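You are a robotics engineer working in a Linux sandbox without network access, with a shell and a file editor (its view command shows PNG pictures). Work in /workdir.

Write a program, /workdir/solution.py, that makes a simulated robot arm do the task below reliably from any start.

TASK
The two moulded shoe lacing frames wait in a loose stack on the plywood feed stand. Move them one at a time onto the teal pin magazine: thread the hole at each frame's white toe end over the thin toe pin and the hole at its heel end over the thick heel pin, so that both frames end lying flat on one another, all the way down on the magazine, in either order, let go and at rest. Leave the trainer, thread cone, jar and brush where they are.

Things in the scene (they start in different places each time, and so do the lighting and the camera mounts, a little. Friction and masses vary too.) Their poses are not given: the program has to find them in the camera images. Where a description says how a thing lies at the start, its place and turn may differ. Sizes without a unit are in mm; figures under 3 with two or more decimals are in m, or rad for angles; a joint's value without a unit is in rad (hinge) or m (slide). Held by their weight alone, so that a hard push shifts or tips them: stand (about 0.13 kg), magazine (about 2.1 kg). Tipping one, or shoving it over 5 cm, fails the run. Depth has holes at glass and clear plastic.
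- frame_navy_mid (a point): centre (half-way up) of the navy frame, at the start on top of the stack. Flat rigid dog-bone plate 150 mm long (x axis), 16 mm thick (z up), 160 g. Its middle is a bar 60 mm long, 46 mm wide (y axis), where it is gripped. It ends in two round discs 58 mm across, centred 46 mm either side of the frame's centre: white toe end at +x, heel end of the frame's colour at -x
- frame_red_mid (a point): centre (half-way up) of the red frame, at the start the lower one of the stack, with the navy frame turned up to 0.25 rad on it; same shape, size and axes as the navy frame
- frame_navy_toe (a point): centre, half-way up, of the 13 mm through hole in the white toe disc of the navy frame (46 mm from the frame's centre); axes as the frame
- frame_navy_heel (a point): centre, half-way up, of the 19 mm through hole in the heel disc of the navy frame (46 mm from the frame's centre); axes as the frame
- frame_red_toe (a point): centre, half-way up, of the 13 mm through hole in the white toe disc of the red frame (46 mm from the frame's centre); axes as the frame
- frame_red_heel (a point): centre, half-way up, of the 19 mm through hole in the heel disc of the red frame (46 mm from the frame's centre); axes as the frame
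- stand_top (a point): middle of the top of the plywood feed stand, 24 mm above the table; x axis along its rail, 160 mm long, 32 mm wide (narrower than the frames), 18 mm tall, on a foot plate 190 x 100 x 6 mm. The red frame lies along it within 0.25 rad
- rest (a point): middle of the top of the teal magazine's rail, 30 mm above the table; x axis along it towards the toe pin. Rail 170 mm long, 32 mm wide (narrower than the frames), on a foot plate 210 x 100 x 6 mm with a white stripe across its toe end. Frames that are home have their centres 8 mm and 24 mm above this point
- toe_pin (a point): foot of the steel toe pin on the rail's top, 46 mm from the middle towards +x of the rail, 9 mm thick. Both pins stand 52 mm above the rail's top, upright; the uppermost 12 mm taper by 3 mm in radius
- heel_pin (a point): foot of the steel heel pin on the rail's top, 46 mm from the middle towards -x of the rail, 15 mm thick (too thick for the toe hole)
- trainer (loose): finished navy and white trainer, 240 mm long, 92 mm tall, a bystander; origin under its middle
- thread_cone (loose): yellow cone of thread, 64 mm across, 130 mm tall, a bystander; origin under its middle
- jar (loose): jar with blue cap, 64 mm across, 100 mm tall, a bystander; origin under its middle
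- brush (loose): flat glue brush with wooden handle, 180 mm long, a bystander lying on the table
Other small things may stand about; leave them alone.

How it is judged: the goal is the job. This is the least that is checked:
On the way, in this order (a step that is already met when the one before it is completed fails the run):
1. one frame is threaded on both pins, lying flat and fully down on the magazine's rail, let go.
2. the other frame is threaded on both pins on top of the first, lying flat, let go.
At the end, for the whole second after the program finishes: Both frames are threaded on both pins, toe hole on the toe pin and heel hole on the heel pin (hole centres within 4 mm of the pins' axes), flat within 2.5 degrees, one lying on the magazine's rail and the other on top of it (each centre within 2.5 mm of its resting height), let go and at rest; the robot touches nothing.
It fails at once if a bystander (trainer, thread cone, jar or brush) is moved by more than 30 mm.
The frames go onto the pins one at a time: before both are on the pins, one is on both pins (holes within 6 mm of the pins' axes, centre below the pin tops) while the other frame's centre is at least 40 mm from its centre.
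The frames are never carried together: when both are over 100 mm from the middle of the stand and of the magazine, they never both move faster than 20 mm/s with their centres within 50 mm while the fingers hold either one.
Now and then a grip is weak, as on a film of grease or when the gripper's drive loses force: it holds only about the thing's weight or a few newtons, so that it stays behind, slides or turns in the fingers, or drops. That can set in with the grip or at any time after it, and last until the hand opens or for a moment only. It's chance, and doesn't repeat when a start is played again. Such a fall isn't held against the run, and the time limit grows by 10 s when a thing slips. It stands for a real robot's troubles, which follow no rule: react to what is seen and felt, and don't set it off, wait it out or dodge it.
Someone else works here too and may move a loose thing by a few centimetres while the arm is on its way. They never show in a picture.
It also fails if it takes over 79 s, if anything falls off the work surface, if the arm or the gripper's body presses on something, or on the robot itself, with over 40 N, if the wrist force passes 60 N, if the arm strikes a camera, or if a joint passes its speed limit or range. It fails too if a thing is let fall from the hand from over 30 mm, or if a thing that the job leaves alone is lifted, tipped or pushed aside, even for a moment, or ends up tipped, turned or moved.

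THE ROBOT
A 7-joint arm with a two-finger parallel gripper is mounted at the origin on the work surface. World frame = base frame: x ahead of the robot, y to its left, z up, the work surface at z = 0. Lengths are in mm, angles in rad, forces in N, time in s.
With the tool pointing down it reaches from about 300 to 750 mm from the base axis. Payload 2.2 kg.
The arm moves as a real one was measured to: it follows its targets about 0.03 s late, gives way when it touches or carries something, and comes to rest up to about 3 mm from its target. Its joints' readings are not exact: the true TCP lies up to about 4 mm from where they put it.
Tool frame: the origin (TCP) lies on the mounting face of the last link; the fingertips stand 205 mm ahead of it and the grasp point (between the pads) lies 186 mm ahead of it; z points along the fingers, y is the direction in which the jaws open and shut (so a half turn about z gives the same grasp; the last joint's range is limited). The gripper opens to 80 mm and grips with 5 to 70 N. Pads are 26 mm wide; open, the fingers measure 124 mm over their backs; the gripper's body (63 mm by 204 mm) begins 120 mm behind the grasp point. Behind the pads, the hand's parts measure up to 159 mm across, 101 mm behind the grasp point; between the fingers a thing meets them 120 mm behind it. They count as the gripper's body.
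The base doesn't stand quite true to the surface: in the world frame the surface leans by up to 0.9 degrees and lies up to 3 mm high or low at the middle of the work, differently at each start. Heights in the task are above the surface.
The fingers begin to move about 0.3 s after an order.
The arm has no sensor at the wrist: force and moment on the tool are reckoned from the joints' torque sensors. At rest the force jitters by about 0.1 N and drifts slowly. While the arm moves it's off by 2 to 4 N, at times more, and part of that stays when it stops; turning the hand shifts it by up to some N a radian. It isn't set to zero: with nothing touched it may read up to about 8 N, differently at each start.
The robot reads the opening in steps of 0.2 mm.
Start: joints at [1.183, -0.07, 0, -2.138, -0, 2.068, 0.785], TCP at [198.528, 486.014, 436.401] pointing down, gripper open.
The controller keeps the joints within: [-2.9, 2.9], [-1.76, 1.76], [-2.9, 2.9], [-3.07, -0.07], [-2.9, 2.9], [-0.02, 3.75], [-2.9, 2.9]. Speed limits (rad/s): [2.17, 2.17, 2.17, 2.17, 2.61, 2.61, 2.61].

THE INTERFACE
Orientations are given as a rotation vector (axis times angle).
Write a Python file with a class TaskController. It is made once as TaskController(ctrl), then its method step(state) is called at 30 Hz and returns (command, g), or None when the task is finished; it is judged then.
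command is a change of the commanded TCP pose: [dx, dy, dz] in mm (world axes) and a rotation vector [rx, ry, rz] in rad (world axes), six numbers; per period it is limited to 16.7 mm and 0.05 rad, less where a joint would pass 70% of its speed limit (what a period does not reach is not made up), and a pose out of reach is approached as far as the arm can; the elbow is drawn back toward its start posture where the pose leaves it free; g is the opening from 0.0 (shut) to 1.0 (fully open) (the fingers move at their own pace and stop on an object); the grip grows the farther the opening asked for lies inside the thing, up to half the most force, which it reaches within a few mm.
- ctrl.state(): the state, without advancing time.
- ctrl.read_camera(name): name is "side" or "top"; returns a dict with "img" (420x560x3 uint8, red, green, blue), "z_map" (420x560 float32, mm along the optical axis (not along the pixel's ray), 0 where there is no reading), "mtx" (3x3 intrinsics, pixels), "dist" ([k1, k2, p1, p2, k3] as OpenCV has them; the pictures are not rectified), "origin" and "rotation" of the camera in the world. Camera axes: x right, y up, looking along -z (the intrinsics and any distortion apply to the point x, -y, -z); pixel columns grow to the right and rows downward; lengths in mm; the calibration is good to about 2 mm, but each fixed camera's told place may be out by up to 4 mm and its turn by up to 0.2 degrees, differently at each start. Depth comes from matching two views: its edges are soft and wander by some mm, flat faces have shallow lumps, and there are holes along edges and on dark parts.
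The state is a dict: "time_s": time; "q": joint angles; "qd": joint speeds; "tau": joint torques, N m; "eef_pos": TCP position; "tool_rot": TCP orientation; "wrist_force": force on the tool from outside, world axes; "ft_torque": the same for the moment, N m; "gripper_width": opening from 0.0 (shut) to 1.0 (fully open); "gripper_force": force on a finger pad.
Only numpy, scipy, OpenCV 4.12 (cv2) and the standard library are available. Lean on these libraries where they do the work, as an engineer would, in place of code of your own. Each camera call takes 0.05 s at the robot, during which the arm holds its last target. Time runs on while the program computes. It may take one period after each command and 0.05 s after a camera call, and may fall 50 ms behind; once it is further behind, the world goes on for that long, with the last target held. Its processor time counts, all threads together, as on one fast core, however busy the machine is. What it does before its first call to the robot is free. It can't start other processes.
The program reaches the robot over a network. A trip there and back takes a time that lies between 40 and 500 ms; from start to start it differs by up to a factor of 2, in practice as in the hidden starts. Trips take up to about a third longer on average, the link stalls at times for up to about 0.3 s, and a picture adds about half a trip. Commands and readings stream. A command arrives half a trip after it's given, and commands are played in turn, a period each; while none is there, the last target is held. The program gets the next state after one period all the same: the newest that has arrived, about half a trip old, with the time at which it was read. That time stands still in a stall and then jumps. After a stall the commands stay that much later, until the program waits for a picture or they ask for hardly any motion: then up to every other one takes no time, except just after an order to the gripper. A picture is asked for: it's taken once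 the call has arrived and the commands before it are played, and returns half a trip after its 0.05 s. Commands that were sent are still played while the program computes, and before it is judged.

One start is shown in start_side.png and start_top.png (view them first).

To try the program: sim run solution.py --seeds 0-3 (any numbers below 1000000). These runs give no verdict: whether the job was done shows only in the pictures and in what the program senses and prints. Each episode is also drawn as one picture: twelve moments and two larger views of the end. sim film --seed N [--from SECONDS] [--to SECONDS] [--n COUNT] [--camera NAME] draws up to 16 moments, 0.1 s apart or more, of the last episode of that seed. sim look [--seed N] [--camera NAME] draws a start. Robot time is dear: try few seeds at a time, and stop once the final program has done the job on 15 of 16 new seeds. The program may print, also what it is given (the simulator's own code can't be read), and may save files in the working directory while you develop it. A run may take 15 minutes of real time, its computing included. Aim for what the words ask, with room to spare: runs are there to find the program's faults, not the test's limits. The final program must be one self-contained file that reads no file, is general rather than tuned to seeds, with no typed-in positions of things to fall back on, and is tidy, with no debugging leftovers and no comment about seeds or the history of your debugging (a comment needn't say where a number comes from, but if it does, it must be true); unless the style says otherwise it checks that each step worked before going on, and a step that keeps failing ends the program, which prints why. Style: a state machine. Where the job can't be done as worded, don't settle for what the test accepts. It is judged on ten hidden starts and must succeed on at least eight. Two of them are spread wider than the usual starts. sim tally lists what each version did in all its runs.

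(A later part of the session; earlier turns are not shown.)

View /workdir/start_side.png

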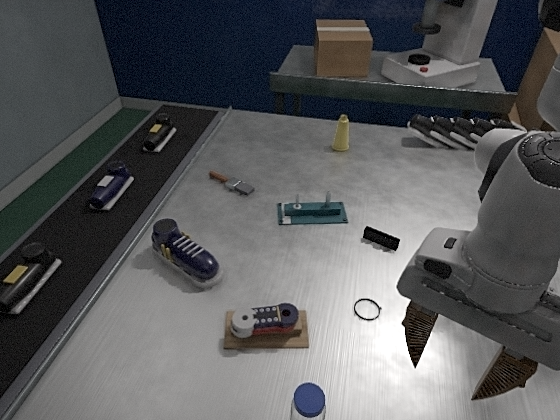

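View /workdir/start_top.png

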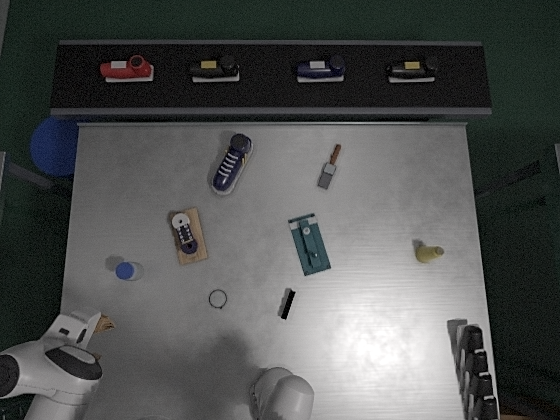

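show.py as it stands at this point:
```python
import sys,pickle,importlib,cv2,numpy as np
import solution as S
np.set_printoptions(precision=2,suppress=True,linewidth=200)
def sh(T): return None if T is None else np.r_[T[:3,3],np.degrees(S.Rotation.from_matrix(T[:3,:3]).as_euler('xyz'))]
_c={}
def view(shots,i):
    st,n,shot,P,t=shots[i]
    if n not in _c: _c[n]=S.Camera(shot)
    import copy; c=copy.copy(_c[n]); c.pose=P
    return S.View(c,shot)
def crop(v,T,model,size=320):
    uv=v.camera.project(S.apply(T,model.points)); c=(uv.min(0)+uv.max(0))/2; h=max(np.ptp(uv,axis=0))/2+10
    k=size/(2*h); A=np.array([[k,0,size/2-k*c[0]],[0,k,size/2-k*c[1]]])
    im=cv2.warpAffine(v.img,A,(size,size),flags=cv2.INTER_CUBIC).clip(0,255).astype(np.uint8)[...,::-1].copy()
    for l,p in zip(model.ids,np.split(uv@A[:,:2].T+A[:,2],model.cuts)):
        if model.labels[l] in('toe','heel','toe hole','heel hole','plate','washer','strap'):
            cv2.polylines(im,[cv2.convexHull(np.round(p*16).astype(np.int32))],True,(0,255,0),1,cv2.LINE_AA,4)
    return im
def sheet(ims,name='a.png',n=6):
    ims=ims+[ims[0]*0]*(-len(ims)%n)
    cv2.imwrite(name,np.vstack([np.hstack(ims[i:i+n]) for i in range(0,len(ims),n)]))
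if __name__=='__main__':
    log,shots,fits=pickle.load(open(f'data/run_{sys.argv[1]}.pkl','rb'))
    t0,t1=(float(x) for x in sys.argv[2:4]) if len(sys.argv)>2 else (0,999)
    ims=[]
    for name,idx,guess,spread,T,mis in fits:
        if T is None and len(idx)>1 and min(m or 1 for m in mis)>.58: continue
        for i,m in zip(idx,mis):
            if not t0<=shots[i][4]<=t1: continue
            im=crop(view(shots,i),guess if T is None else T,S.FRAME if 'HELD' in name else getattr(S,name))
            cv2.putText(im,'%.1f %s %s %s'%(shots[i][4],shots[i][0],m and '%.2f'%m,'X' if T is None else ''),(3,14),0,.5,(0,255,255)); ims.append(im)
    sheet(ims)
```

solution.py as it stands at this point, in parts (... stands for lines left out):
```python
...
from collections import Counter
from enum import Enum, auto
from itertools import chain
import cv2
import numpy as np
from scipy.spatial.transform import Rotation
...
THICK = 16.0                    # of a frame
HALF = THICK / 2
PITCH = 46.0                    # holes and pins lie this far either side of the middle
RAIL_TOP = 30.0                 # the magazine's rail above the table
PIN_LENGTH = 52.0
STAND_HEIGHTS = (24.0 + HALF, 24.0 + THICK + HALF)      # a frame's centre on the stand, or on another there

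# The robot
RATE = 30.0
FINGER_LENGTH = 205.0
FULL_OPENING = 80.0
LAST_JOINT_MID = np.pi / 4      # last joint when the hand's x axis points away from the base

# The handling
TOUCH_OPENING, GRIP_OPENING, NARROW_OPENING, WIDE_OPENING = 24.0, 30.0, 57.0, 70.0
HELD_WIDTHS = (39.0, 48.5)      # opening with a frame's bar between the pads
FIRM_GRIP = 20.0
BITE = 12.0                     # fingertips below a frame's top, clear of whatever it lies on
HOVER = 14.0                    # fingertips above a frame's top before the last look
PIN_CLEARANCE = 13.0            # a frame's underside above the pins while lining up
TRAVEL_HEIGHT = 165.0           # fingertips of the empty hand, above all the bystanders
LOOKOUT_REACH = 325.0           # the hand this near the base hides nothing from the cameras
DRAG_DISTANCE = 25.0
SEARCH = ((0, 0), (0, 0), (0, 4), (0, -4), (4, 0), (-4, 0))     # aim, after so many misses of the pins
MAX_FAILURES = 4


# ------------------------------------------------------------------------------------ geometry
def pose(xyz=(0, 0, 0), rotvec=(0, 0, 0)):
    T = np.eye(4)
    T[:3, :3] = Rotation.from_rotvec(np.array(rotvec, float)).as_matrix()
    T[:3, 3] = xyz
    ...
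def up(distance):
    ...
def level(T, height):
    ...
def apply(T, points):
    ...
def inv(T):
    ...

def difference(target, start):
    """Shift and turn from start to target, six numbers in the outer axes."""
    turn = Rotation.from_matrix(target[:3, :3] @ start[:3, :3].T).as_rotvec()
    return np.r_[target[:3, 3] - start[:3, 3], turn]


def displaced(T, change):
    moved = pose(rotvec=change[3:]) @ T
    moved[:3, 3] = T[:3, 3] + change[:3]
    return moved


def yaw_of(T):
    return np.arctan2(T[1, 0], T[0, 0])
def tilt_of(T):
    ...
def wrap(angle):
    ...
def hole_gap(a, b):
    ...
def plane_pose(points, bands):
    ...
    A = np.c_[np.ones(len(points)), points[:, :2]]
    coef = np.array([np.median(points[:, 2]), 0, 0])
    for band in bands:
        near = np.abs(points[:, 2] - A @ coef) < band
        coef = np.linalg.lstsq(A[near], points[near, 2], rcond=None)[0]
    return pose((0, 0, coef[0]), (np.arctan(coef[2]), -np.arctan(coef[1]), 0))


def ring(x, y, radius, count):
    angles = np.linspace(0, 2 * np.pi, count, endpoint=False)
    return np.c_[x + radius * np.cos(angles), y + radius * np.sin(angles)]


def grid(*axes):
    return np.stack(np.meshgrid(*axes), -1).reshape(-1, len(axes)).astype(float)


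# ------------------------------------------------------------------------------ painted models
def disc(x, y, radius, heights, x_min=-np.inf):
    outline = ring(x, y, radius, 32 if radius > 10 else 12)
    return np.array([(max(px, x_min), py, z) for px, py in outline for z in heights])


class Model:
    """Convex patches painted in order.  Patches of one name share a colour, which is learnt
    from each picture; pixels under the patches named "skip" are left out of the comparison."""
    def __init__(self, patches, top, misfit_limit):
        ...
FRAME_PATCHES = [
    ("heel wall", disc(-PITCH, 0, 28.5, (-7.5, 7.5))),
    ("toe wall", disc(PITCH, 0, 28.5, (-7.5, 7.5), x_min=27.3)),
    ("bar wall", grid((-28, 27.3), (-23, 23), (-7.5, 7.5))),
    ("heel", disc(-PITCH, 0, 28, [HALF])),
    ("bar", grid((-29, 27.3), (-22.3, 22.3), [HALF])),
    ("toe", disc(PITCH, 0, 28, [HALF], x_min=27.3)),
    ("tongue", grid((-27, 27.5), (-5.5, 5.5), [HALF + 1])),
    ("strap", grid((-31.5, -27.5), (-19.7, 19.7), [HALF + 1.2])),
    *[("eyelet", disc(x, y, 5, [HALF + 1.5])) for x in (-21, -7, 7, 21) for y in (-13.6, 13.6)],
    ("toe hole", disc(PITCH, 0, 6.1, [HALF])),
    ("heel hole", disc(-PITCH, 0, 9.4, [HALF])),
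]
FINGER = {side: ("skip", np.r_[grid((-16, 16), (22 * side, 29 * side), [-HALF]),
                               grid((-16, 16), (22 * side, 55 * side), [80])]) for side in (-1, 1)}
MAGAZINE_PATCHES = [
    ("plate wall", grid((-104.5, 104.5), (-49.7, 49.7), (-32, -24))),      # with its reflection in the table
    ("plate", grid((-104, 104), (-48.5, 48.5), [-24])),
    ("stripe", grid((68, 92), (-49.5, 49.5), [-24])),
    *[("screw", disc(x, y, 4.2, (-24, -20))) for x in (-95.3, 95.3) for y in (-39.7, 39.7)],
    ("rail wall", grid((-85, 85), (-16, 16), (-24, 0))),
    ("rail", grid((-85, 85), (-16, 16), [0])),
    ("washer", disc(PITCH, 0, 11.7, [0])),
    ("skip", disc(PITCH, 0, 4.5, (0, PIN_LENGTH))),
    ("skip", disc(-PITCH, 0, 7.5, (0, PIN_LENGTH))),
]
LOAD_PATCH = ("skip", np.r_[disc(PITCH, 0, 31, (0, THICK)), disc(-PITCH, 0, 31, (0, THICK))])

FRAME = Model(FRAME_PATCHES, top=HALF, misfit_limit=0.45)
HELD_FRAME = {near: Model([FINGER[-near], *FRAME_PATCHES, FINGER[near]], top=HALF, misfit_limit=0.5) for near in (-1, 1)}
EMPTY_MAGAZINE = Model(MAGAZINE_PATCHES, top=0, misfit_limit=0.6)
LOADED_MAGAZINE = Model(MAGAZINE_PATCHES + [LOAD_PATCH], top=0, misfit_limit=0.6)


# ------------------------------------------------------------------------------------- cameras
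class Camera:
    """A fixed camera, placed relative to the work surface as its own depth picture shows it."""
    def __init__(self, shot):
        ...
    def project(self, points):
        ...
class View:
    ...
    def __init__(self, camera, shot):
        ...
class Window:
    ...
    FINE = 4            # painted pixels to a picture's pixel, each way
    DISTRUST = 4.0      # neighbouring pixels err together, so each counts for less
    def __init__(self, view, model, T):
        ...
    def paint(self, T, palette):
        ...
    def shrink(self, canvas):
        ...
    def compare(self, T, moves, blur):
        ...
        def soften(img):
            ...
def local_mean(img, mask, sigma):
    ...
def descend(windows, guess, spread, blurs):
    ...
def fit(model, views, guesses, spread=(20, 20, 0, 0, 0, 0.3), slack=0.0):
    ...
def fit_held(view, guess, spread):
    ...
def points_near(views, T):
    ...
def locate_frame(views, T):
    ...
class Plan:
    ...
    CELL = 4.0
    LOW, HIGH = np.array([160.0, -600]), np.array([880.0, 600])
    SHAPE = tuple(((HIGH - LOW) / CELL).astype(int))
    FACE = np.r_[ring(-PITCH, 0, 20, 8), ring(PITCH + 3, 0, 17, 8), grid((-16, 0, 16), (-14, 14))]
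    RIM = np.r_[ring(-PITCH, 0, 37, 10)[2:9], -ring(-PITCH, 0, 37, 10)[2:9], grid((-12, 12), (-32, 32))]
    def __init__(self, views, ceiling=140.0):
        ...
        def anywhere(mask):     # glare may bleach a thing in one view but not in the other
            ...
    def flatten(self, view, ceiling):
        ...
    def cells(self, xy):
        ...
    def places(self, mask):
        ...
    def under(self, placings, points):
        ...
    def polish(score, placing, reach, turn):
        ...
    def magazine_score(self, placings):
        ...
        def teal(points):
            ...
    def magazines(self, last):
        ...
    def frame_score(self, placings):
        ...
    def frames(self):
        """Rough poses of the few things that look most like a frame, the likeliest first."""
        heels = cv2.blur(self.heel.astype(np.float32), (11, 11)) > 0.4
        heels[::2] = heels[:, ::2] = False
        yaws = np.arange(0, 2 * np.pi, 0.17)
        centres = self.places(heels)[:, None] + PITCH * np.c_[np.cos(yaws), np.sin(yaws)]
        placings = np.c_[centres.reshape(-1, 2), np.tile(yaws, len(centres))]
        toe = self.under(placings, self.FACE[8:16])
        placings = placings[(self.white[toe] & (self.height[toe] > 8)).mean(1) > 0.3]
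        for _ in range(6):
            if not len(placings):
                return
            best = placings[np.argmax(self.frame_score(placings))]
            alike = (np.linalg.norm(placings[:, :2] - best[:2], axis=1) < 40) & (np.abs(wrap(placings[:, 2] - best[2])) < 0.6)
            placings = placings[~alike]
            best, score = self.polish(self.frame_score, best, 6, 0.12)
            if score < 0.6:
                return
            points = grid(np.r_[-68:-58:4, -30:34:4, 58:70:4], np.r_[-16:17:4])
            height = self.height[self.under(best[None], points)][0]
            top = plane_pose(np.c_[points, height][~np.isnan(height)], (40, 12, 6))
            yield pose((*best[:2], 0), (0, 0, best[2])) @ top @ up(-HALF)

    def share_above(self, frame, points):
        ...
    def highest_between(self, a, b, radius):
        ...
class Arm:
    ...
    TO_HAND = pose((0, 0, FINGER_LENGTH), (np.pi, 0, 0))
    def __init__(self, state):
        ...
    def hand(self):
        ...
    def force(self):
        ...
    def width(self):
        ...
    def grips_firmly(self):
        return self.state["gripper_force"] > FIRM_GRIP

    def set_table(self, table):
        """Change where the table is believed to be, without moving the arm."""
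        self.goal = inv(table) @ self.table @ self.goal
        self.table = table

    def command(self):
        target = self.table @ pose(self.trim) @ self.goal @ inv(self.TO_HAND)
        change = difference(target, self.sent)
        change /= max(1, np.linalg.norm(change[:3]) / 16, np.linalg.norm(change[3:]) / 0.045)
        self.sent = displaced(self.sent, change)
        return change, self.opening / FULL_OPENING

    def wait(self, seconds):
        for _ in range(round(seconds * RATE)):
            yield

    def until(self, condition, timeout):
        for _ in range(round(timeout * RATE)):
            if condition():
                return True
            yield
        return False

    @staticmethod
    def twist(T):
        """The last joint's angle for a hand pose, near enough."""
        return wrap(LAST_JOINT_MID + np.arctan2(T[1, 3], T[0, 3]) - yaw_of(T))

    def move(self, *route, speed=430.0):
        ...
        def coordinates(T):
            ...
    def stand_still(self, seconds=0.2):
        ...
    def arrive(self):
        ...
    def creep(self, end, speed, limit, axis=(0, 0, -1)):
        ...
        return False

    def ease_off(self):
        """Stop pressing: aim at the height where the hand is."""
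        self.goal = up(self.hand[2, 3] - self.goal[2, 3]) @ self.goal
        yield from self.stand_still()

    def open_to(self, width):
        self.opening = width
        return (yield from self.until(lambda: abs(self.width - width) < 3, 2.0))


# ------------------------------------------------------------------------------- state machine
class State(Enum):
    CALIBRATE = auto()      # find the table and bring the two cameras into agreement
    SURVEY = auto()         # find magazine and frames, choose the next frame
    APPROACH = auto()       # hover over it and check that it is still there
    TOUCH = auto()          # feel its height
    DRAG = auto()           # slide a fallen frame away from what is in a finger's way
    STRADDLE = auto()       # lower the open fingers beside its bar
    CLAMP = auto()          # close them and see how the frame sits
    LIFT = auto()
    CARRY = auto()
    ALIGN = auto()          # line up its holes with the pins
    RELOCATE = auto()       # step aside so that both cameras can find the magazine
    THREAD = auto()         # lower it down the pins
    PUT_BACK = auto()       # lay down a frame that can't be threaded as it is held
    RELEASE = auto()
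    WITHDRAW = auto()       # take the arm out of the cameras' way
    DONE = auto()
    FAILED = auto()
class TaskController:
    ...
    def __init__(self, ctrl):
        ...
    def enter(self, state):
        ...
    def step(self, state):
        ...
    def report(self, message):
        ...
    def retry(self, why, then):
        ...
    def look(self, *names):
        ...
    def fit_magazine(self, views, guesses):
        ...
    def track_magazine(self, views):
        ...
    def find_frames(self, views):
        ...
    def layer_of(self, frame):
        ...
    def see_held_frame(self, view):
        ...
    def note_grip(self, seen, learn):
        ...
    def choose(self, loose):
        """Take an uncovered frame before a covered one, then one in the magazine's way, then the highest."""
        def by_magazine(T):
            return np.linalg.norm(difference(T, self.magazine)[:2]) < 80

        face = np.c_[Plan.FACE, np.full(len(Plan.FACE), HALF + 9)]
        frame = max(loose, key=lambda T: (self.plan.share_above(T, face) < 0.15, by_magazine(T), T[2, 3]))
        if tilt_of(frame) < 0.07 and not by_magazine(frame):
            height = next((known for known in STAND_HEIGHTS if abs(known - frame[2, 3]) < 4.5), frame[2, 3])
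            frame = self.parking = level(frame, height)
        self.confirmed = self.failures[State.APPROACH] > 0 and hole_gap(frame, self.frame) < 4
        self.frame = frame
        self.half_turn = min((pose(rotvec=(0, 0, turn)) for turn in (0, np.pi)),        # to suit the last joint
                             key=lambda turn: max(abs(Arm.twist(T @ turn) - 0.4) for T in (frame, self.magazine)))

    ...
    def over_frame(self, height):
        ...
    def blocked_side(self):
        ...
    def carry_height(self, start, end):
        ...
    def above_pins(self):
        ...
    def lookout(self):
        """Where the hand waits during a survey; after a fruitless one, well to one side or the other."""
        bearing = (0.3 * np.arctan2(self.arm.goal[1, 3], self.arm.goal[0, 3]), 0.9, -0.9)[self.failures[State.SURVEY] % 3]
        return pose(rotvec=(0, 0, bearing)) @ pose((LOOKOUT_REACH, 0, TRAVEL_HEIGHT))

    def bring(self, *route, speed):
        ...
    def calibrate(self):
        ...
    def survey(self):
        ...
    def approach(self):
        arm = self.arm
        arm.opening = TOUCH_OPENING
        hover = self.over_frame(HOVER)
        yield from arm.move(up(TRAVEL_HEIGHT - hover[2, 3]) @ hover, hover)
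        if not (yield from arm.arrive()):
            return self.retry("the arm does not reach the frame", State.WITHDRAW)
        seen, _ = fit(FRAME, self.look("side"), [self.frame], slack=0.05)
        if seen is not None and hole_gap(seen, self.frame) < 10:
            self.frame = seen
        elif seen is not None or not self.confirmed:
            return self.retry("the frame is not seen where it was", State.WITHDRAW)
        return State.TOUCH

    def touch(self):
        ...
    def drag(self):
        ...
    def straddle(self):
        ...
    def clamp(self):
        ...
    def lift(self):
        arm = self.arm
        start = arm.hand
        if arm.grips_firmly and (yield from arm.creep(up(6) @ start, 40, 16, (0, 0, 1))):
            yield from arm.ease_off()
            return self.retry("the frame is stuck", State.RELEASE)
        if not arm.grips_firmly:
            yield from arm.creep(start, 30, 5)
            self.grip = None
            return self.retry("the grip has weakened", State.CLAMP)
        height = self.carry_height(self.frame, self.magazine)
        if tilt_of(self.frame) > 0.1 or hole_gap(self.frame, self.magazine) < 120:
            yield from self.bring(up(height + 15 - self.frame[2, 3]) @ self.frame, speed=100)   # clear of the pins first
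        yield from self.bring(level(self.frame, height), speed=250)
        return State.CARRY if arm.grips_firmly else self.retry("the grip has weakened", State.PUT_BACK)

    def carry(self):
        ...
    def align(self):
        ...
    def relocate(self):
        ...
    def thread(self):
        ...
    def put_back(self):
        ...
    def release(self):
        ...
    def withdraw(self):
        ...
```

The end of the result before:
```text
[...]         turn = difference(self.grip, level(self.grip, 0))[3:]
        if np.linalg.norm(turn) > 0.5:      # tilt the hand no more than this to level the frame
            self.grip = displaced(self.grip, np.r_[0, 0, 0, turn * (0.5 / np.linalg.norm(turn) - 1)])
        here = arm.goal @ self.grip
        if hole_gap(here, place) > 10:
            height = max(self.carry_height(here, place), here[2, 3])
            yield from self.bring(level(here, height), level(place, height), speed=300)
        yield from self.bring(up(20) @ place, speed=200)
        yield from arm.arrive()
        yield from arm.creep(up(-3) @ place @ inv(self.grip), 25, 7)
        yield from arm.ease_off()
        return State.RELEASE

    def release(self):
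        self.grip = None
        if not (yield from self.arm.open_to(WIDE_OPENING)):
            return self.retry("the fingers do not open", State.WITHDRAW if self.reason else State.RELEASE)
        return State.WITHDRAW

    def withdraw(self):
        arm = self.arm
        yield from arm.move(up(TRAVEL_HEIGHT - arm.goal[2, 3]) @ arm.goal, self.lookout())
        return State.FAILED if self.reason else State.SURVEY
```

```bash
cd /workdir && cp solution.py data/solution_before_tidy.py && python3 - <<'EOF'
s = open('solution.py').read()
def rep(a, b, n=1):
    global s
    assert s.count(a) == n, (a, s.count(a))
    s = s.replace(a, b)

rep("LAST_JOINT_MID = np.pi / 4      # last joint when the hand's x axis points away from the base\n",
    "TWIST_OUTWARD = np.pi / 4       # the last joint when the hand's x axis points away from the base\n")
rep("LAST_JOINT_MID", "TWIST_OUTWARD", 2)
rep("LOOKOUT_REACH = 325.0           # the hand this near the base hides nothing from the cameras",
    "LOOKOUT_REACH = 325.0           # the hand this near the base hides little from the cameras")
rep('''FIRM_GRIP = 20.0
''', '''FIRM_GRIP = 20.0                # force on a pad
EASY_TWIST = 0.4                # of two ways to grip, the one that keeps the last joint nearer this is taken
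''')
rep('''DRAG_DISTANCE = 25.0
''', '''DRAG_DISTANCE = 25.0            # to make room for a finger beside a fallen frame
''')
rep('''MAX_FAILURES = 4
''', '''MAX_FAILURES = 4                # of one step, before the program gives up
''')
rep('''        self.half_turn = min((pose(rotvec=(0, 0, turn)) for turn in (0, np.pi)),        # to suit the last joint
                             key=lambda turn: max(abs(Arm.twist(T @ turn) - 0.4) for T in (frame, self.magazine)))
''', '''        turns = [pose(rotvec=(0, 0, angle)) for angle in (0, np.pi)]
        self.half_turn = min(turns, key=lambda turn: max(abs(Arm.twist(T @ turn) - EASY_TWIST)
                                                         for T in (frame, self.magazine)))
''')
rep('''def displaced(T, change):
''', '''def displaced(T, change):
    """The pose after a change of the kind that difference() gives."""
''')
rep('''def ring(x, y, radius, count):
''', '''def ring(x, y, radius, count):
    """Points spaced evenly round a circle."""
''')
rep('''def grid(*axes):
''', '''def grid(*axes):
    """All combinations of the values, one to a row."""
''')
rep('''def disc(x, y, radius, heights, x_min=-np.inf):
''', '''def disc(x, y, radius, heights, x_min=-np.inf):
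    """Outline of a disc at each of the heights, cut off straight at x_min."""
''')
rep('''FINGER = {side:''', '''# What a finger on either side hides of a held frame
FINGER = {side:''')
rep('''LOAD_PATCH = (''', '''# What a seated frame hides of the magazine
LOAD_PATCH = (''')
rep('''FRAME = Model(FRAME_PATCHES, top=HALF, misfit_limit=0.45)
HELD_FRAME = {near: Model([FINGER[-near], *FRAME_PATCHES, FINGER[near]], top=HALF, misfit_limit=0.5) for near in (-1, 1)}
''', '''FRAME = Model(FRAME_PATCHES, top=HALF, misfit_limit=0.47)
HELD_FRAME = {near: Model([FINGER[-near], *FRAME_PATCHES, FINGER[near]], top=HALF, misfit_limit=0.5)
              for near in (-1, 1)}      # by the side that is nearer the camera
''')
rep("[self.frame], slack=0.05)", "[self.frame], slack=0.03)")
rep('''            alike = (np.linalg.norm(placings[:, :2] - best[:2], axis=1) < 40) & (np.abs(wrap(placings[:, 2] - best[2])) < 0.6)
            placings = placings[~alike]
''', '''            apart = placings - best
            placings = placings[(np.linalg.norm(apart[:, :2], axis=1) >= 40) | (np.abs(wrap(apart[:, 2])) >= 0.6)]
''')
rep('''    def until(self, condition, timeout):
''', '''    def until(self, condition, timeout):
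        """Wait for the condition; tells whether it came true in time."""
''')
rep('''    def open_to(self, width):
''', '''    def open_to(self, width):
        """Set the opening; tells whether the fingers get there."""
''')
rep('''    def command(self):
''', '''    def command(self):
        """This period's step towards the goal, within the controller's limits."""
''')
rep('''        bearing = (0.3 * np.arctan2(self.arm.goal[1, 3], self.arm.goal[0, 3]), 0.9, -0.9)[self.failures[State.SURVEY] % 3]
''', '''        here = np.arctan2(self.arm.goal[1, 3], self.arm.goal[0, 3])
        bearing = (0.3 * here, 0.9, -0.9)[self.failures[State.SURVEY] % 3]
''')
open('solution.py','w').write(s)
EOF
awk 'length>120{print FILENAME": "FNR": "length}' solution.py; python3 -m pyflakes solution.py 2>&1 | head; python3 -c "import solution"; grep -n -i "seed\|debug\|todo\|hack" solution.py; cat inj_tail.py; cat dbg_tail.py; cat data/dropq.txt
```

```text
solution.py: 931: 121
_TD=TaskController
class TaskController(_TD):
    left=0; done=False; mode=None; n=0
    def step(s,st):
        if s.mode is None:
            f='/workdir/data/dropq.txt'; L=open(f).read().split('\n'); open(f,'w').write('\n'.join(L[1:])); s.mode=eval(L[0]); print('INJECT',s.mode)
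        m=s.mode
        if m[0]=='droppins' and not s.done and s.state.name=='THREAD' and s.seated==m[1]:
            s.done=True; s.left=8; s.hold=30; print('forced drop',st['time_s'])
        if getattr(s,'hold',0):
            s.hold-=1; s.left=max(s.left-1,0); s.arm.state=st; return np.zeros(6),(0.62 if s.left else 30/80)
        return super().step(st)
    def above_pins(s):
        T=super().above_pins(); m=s.mode
        if m[0]=='droppins' and not s.done and s.seated==m[1]: return T@pose(m[2],m[3])
        if m[0]=='bias' and s.seated==m[1]: return T@pose(m[2])
        return T
    def track_magazine(s,V):
        if s.mode[0]=='blind' and len(V)==1 and not s.seated: return False
        return super().track_magazine(V)
    def see_held_frame(s,v):
        if s.mode[0]=='blind' and s.seated: return None
        return super().see_held_frame(v)

# ---- development harness
import pickle as _pk, os as _os
np.set_printoptions(precision=2,suppress=True,linewidth=200)
def _sh(T): return None if T is None else np.r_[T[:3,3],np.degrees(Rotation.from_matrix(T[:3,:3]).as_euler('xyz'))]
_fit=fit; _FITS=[]
def fit(model,views,guesses,spread=(20,20,0,0,0,.3),slack=0):
    guesses=list(guesses); T,m=_fit(model,views,guesses,spread,slack)
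    name=([k for k,v in globals().items() if v is model]+['HELD'])[0]
    if not guesses: print('no guesses',name); return T,m
    guess=guesses[0]
    if VERB>1 and (T is not None or len(views)==1 or m<.55 or 'MAG' in name): print('     fit',name,_sh(T),'d',None if T is None else _sh(inv(guess)@T),'%.2f'%m)
    _FITS.append((name,[v.idx for v in views if hasattr(v,'idx')],guess,spread,T,[m]*2))
    return T,m
_TC=TaskController
class TaskController(_TC):
    def __init__(s,c):
        s.log=[]; s.shots=[]; s.arm=None; super().__init__(c)
        s.key=None
    def enter(s,st):
        if s.arm and VERB>1: print('%.1f'%s.arm.state['time_s'],st.name,_sh(s.arm.hand),'F',s.arm.force,'w %.1f gf %.1f'%(s.arm.width,s.arm.state['gripper_force']))
        if s.arm and VERB==1:
            if st.name in('RELEASE',) and s.grip is not None: print('%.1f'%s.arm.state['time_s'],'release at',_sh(inv(s.magazine@up(8+16*s.seated))@s.arm.hand@s.grip))
            if st.name in('APPROACH',): print('%.1f'%s.arm.state['time_s'],'frame',_sh(s.frame),'mag',_sh(s.magazine))
        super().enter(st)
    def find_frames(s,v):
        R=super().find_frames(v)
        for T in R:
            if hole_gap(T,s.magazine)<120: print('    layer',s.layer_of(T),_sh(inv(s.magazine)@T))
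        return R
    def see_held_frame(s,v):
        e=s.arm.hand@s.grip; T=super().see_held_frame(v); print('    held',s.state.name,None if T is None else _sh(inv(e)@T),'%.2f %.2f'%(_FITS[-2][5][0],_FITS[-1][5][0])); return T
    def look(s,*names):
        V=[]
        for n in names:
            sh=s.ctrl.read_camera(n); v=View(s.cameras[n],sh); v.idx=len(s.shots); V.append(v)
            s.shots.append((s.state.name,n,sh,s.cameras[n].pose.copy(),s.arm.state['time_s']))
        s.arm.state=s.ctrl.state()
        return V
    def step(s,st):
        r=super().step(st)
        s.log.append((st['time_s'],s.state.name,s.arm.hand,s.arm.goal.copy(),s.arm.force,s.arm.width,st['gripper_force'],s.arm.opening,st['q'],st['ft_torque']))
        if r is None or (st['time_s']>76 and not s.key):
            s.key='%d'%(abs(s.shots[0][2]['origin'][0])*1000%100000); print('KEY',s.key,'worst misfits',{n:round(float(max([f[5][0] for f in _FITS if f[0]==n and f[4] is not None] or [0])),2) for n in('FRAME','EMPTY_MAGAZINE','LOADED_MAGAZINE')},'best rejected',round(float(min([f[5][0] for f in _FITS if f[0]=='FRAME' and f[4] is None] or [1])),2))
            _pk.dump((s.log,s.shots,_FITS),open('/workdir/data/run_%s.pkl'%s.key,'wb'))
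        return r
VERB=1
```

```bash
cd /workdir && sed -n 931p solution.py && python3 - <<'EOF'
s = open('solution.py').read()
a = '''            yield from self.bring(up(height + 15 - self.frame[2, 3]) @ self.frame, speed=100)   # clear of the pins first
'''
assert a in s
s = s.replace(a, '''            yield from self.bring(up(height + 15 - self.frame[2, 3]) @ self.frame, speed=100)   # off the pins first
''')
open('solution.py','w').write(s)
t = open('inj_tail.py').read()
t += '''    def choose(s,loose):
        super().choose(loose); m=s.mode
        if m[0]=='moved' and not s.done and s.seated==m[1]:
            s.done=True; s.frame=s.frame@pose(m[2],m[3]); print('pretend moved')
    def put_back(s):
        if s.mode[0]=='bias': s.mode=('none',)
        return (yield from super().put_back())
'''
open('inj_tail.py','w').write(t)
open('data/dropq.txt','w').write('''("moved",0,(22,-14,0),(0,0,0.1))
("moved",1,(-28,3,0),(0,0,0))
("bias",0,(0,14,0))
''')
EOF
cat solution.py dbg_tail.py inj_tail.py > inj.py; sim run inj.py --seeds 22-24 2>&1 | tail -120
```

```text
            yield from self.bring(up(height + 15 - self.frame[2, 3]) @ self.frame, speed=100)   # clear of the pins first
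seed 22: ran (47.17 s, 4.22 s of it while the program computed)
  peaks (forces smoothed over 0.04 s; joint_speed as a share of its limit): {'wrist_N': 12.53, 'joint_speed': 0.51}
  printed:
    INJECT ('moved', 1, (-28, 3, 0), (0, 0, 0))
    1.3 frame [ 520.22 -106.12   48.      0.      0.      5.73] mag [508.88 197.94  30.     0.     0.    19.25]
        held ALIGN [ 1.33 -0.51 -0.    0.    0.    0.11] 0.22 0.22
        held THREAD [ 0.64  0.37  0.    0.    0.   -0.01] 0.21 0.21
    19.1 release at [  0.54  -0.02 -16.33  -0.09   0.01  -0.09]
        layer 1 [ 0.99  1.1   8.16 -0.87  0.17 -0.38]
    pretend moved
    22.2 frame [ 493.63 -104.28   32.      0.      0.      7.74] mag [508.57 197.93  30.     0.     0.    19.2 ]
    25.4 s, APPROACH: the frame is not seen where it was
        layer 1 [ 1.04  1.16  8.12  0.65 -0.06 -0.23]
    27.4 frame [ 521.81 -103.53   32.      0.      0.      7.9 ] mag [508.59 197.91  30.     0.     0.    19.18]
        held ALIGN [1.5  0.19 0.   0.   0.   0.26] 0.22 0.21
        held THREAD [ 0.05  0.52  0.   -0.    0.    0.11] 0.20 0.20
    42.3 release at [ 0.52  0.01 -0.51 -0.09  0.02 -0.09]
        layer 2 [ 0.64  0.92 23.86  0.09 -0.13  0.34]
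    Both frames are home.
    KEY 72005 worst misfits {'FRAME': 0.2, 'EMPTY_MAGAZINE': 0.23, 'LOADED_MAGAZINE': 0.18} best rejected 0.55
seed 23: stopped at 79.00 s: out of time (79.0 s, 5.62 s of it while the program computed)
  peaks (forces smoothed over 0.04 s; joint_speed as a share of its limit): {'wrist_N': 13.17, 'joint_speed': 0.46}; upsets: ['magazine was moved 27 mm at 12.9 s']
  printed:
    INJECT ('bias', 0, (0, 14, 0))
    1.2 frame [596.13 194.73  48.     0.     0.   -33.43] mag [ 592.73 -170.43   30.      0.      0.    -16.4 ]
        held ALIGN [-0.5  -1.56  0.    0.    0.    0.12] 0.14 0.14
        held ALIGN [-0.13  0.52  0.   -0.    0.    0.08] 0.15 0.14
    18.1 s, THREAD: the frame is not down (52 mm short)
        held ALIGN [ 0.36 -0.83  0.   -0.    0.    0.06] 0.15 0.15
    20.8 s, THREAD: the frame is not down (52 mm short)
        held ALIGN [-0.34  0.45  0.    0.    0.    0.07] 0.16 0.14
    23.6 s, THREAD: the frame is not down (52 mm short)
        held ALIGN [ 0.12 -0.44  0.   -0.    0.    0.05] 0.15 0.14
        held ALIGN [-0.27  0.42  0.   -0.    0.    0.06] 0.19 0.17
    27.3 s, THREAD: the frame is not down (52 mm short)
        held ALIGN [ 0.06  0.06 -0.    0.    0.    0.07] 0.18 0.17
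    29.8 s, THREAD: the frame is not down (52 mm short)
        held ALIGN [-0.   -0.35  0.   -0.    0.    0.03] 0.13 0.13
        held ALIGN [ 0.61 -0.18  0.   -0.    0.    0.04] 0.18 0.16
    33.2 s, THREAD: the frame is not down (52 mm short)
    33.6 s, THREAD: the pins are not found
    38.6 release at [-115.56  329.03    9.81   -0.04   -0.06  -16.87]
    42.2 frame [598.03 196.15  48.     0.     0.   -33.65] mag [ 613.86 -153.75   30.      0.      0.    -16.35]
        held ALIGN [-0.32 -1.29  0.    0.    0.    0.09] 0.16 0.16
        held THREAD [-0.57  0.37 -0.    0.    0.   -0.08] 0.13 0.12
    58.4 release at [  0.62   0.05 -16.16   0.07  -0.02   0.  ]
        layer 1 [ 0.96 -0.62  6.82 -0.45 -0.28 -0.02]
    61.9 frame [597.47 195.59  32.     0.     0.   -34.64] mag [ 613.59 -153.67   30.      0.      0.    -16.5 ]
        held ALIGN [ 0.04 -0.18  0.    0.    0.    0.03] 0.18 0.18
    KEY 50317 worst misfits {'FRAME': 0.25, 'EMPTY_MAGAZINE': 0.56, 'LOADED_MAGAZINE': 0.26} best rejected 0.63
        held THREAD [-0.52  0.55 -0.    0.    0.    0.07] 0.18 0.19
    78.6 release at [ 0.62  0.01 -0.22  0.06 -0.02 -0.  ]
seed 24: ran (47.64 s, 3.98 s of it while the program computed)
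  peaks (forces smoothed over 0.04 s; joint_speed as a share of its limit): {'wrist_N': 10.36, 'joint_speed': 0.46}; upsets: ['magazine was moved 35 mm at 3.6 s']
  printed:
    INJECT ('moved', 0, (22, -14, 0), (0, 0, 0.1))
    pretend moved
    1.4 frame [ 544.25 -266.88   48.      0.      0.      5.26] mag [491.98 115.69  30.     0.     0.   -23.73]
    6.4 s, APPROACH: the frame is not seen where it was
    9.1 frame [ 522.4  -252.83   48.      0.      0.     -0.27] mag [460.47 101.25  30.     0.     0.   -23.8 ]
        held ALIGN [1.49 0.41 0.   0.   0.   0.17] 0.15 0.15
        held THREAD [ 0.    0.29  0.   -0.    0.   -0.01] 0.12 0.11
    24.3 release at [  0.57   0.33 -15.94   0.03   0.02  -0.  ]
        layer 1 [ 0.53  0.88  7.86 -2.54  0.59  0.24]
    27.0 frame [ 528.28 -254.13   32.      0.      0.     12.95] mag [460.38 101.08  30.     0.     0.   -23.86]
        held ALIGN [ 2.38 -0.2  -0.    0.    0.   -0.07] 0.20 0.20
        held THREAD [0.4  0.14 0.   0.   0.   0.18] 0.20 0.20
    42.9 release at [ 0.53  0.27 -0.04 -0.    0.02 -0.  ]
        layer 2 [ 0.69  1.07 23.91 -1.66  0.58  0.82]
    Both frames are home.
    KEY 73141 worst misfits {'FRAME': 0.27, 'EMPTY_MAGAZINE': 0.17, 'LOADED_MAGAZINE': 0.14} best rejected 0.61
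seed 22 drawn, picture: /workdir/pics/film_33_22.png
seed 23 drawn, picture: /workdir/pics/film_33_23.png
seed 24 drawn, picture: /workdir/pics/film_33_24.png
3 run
```

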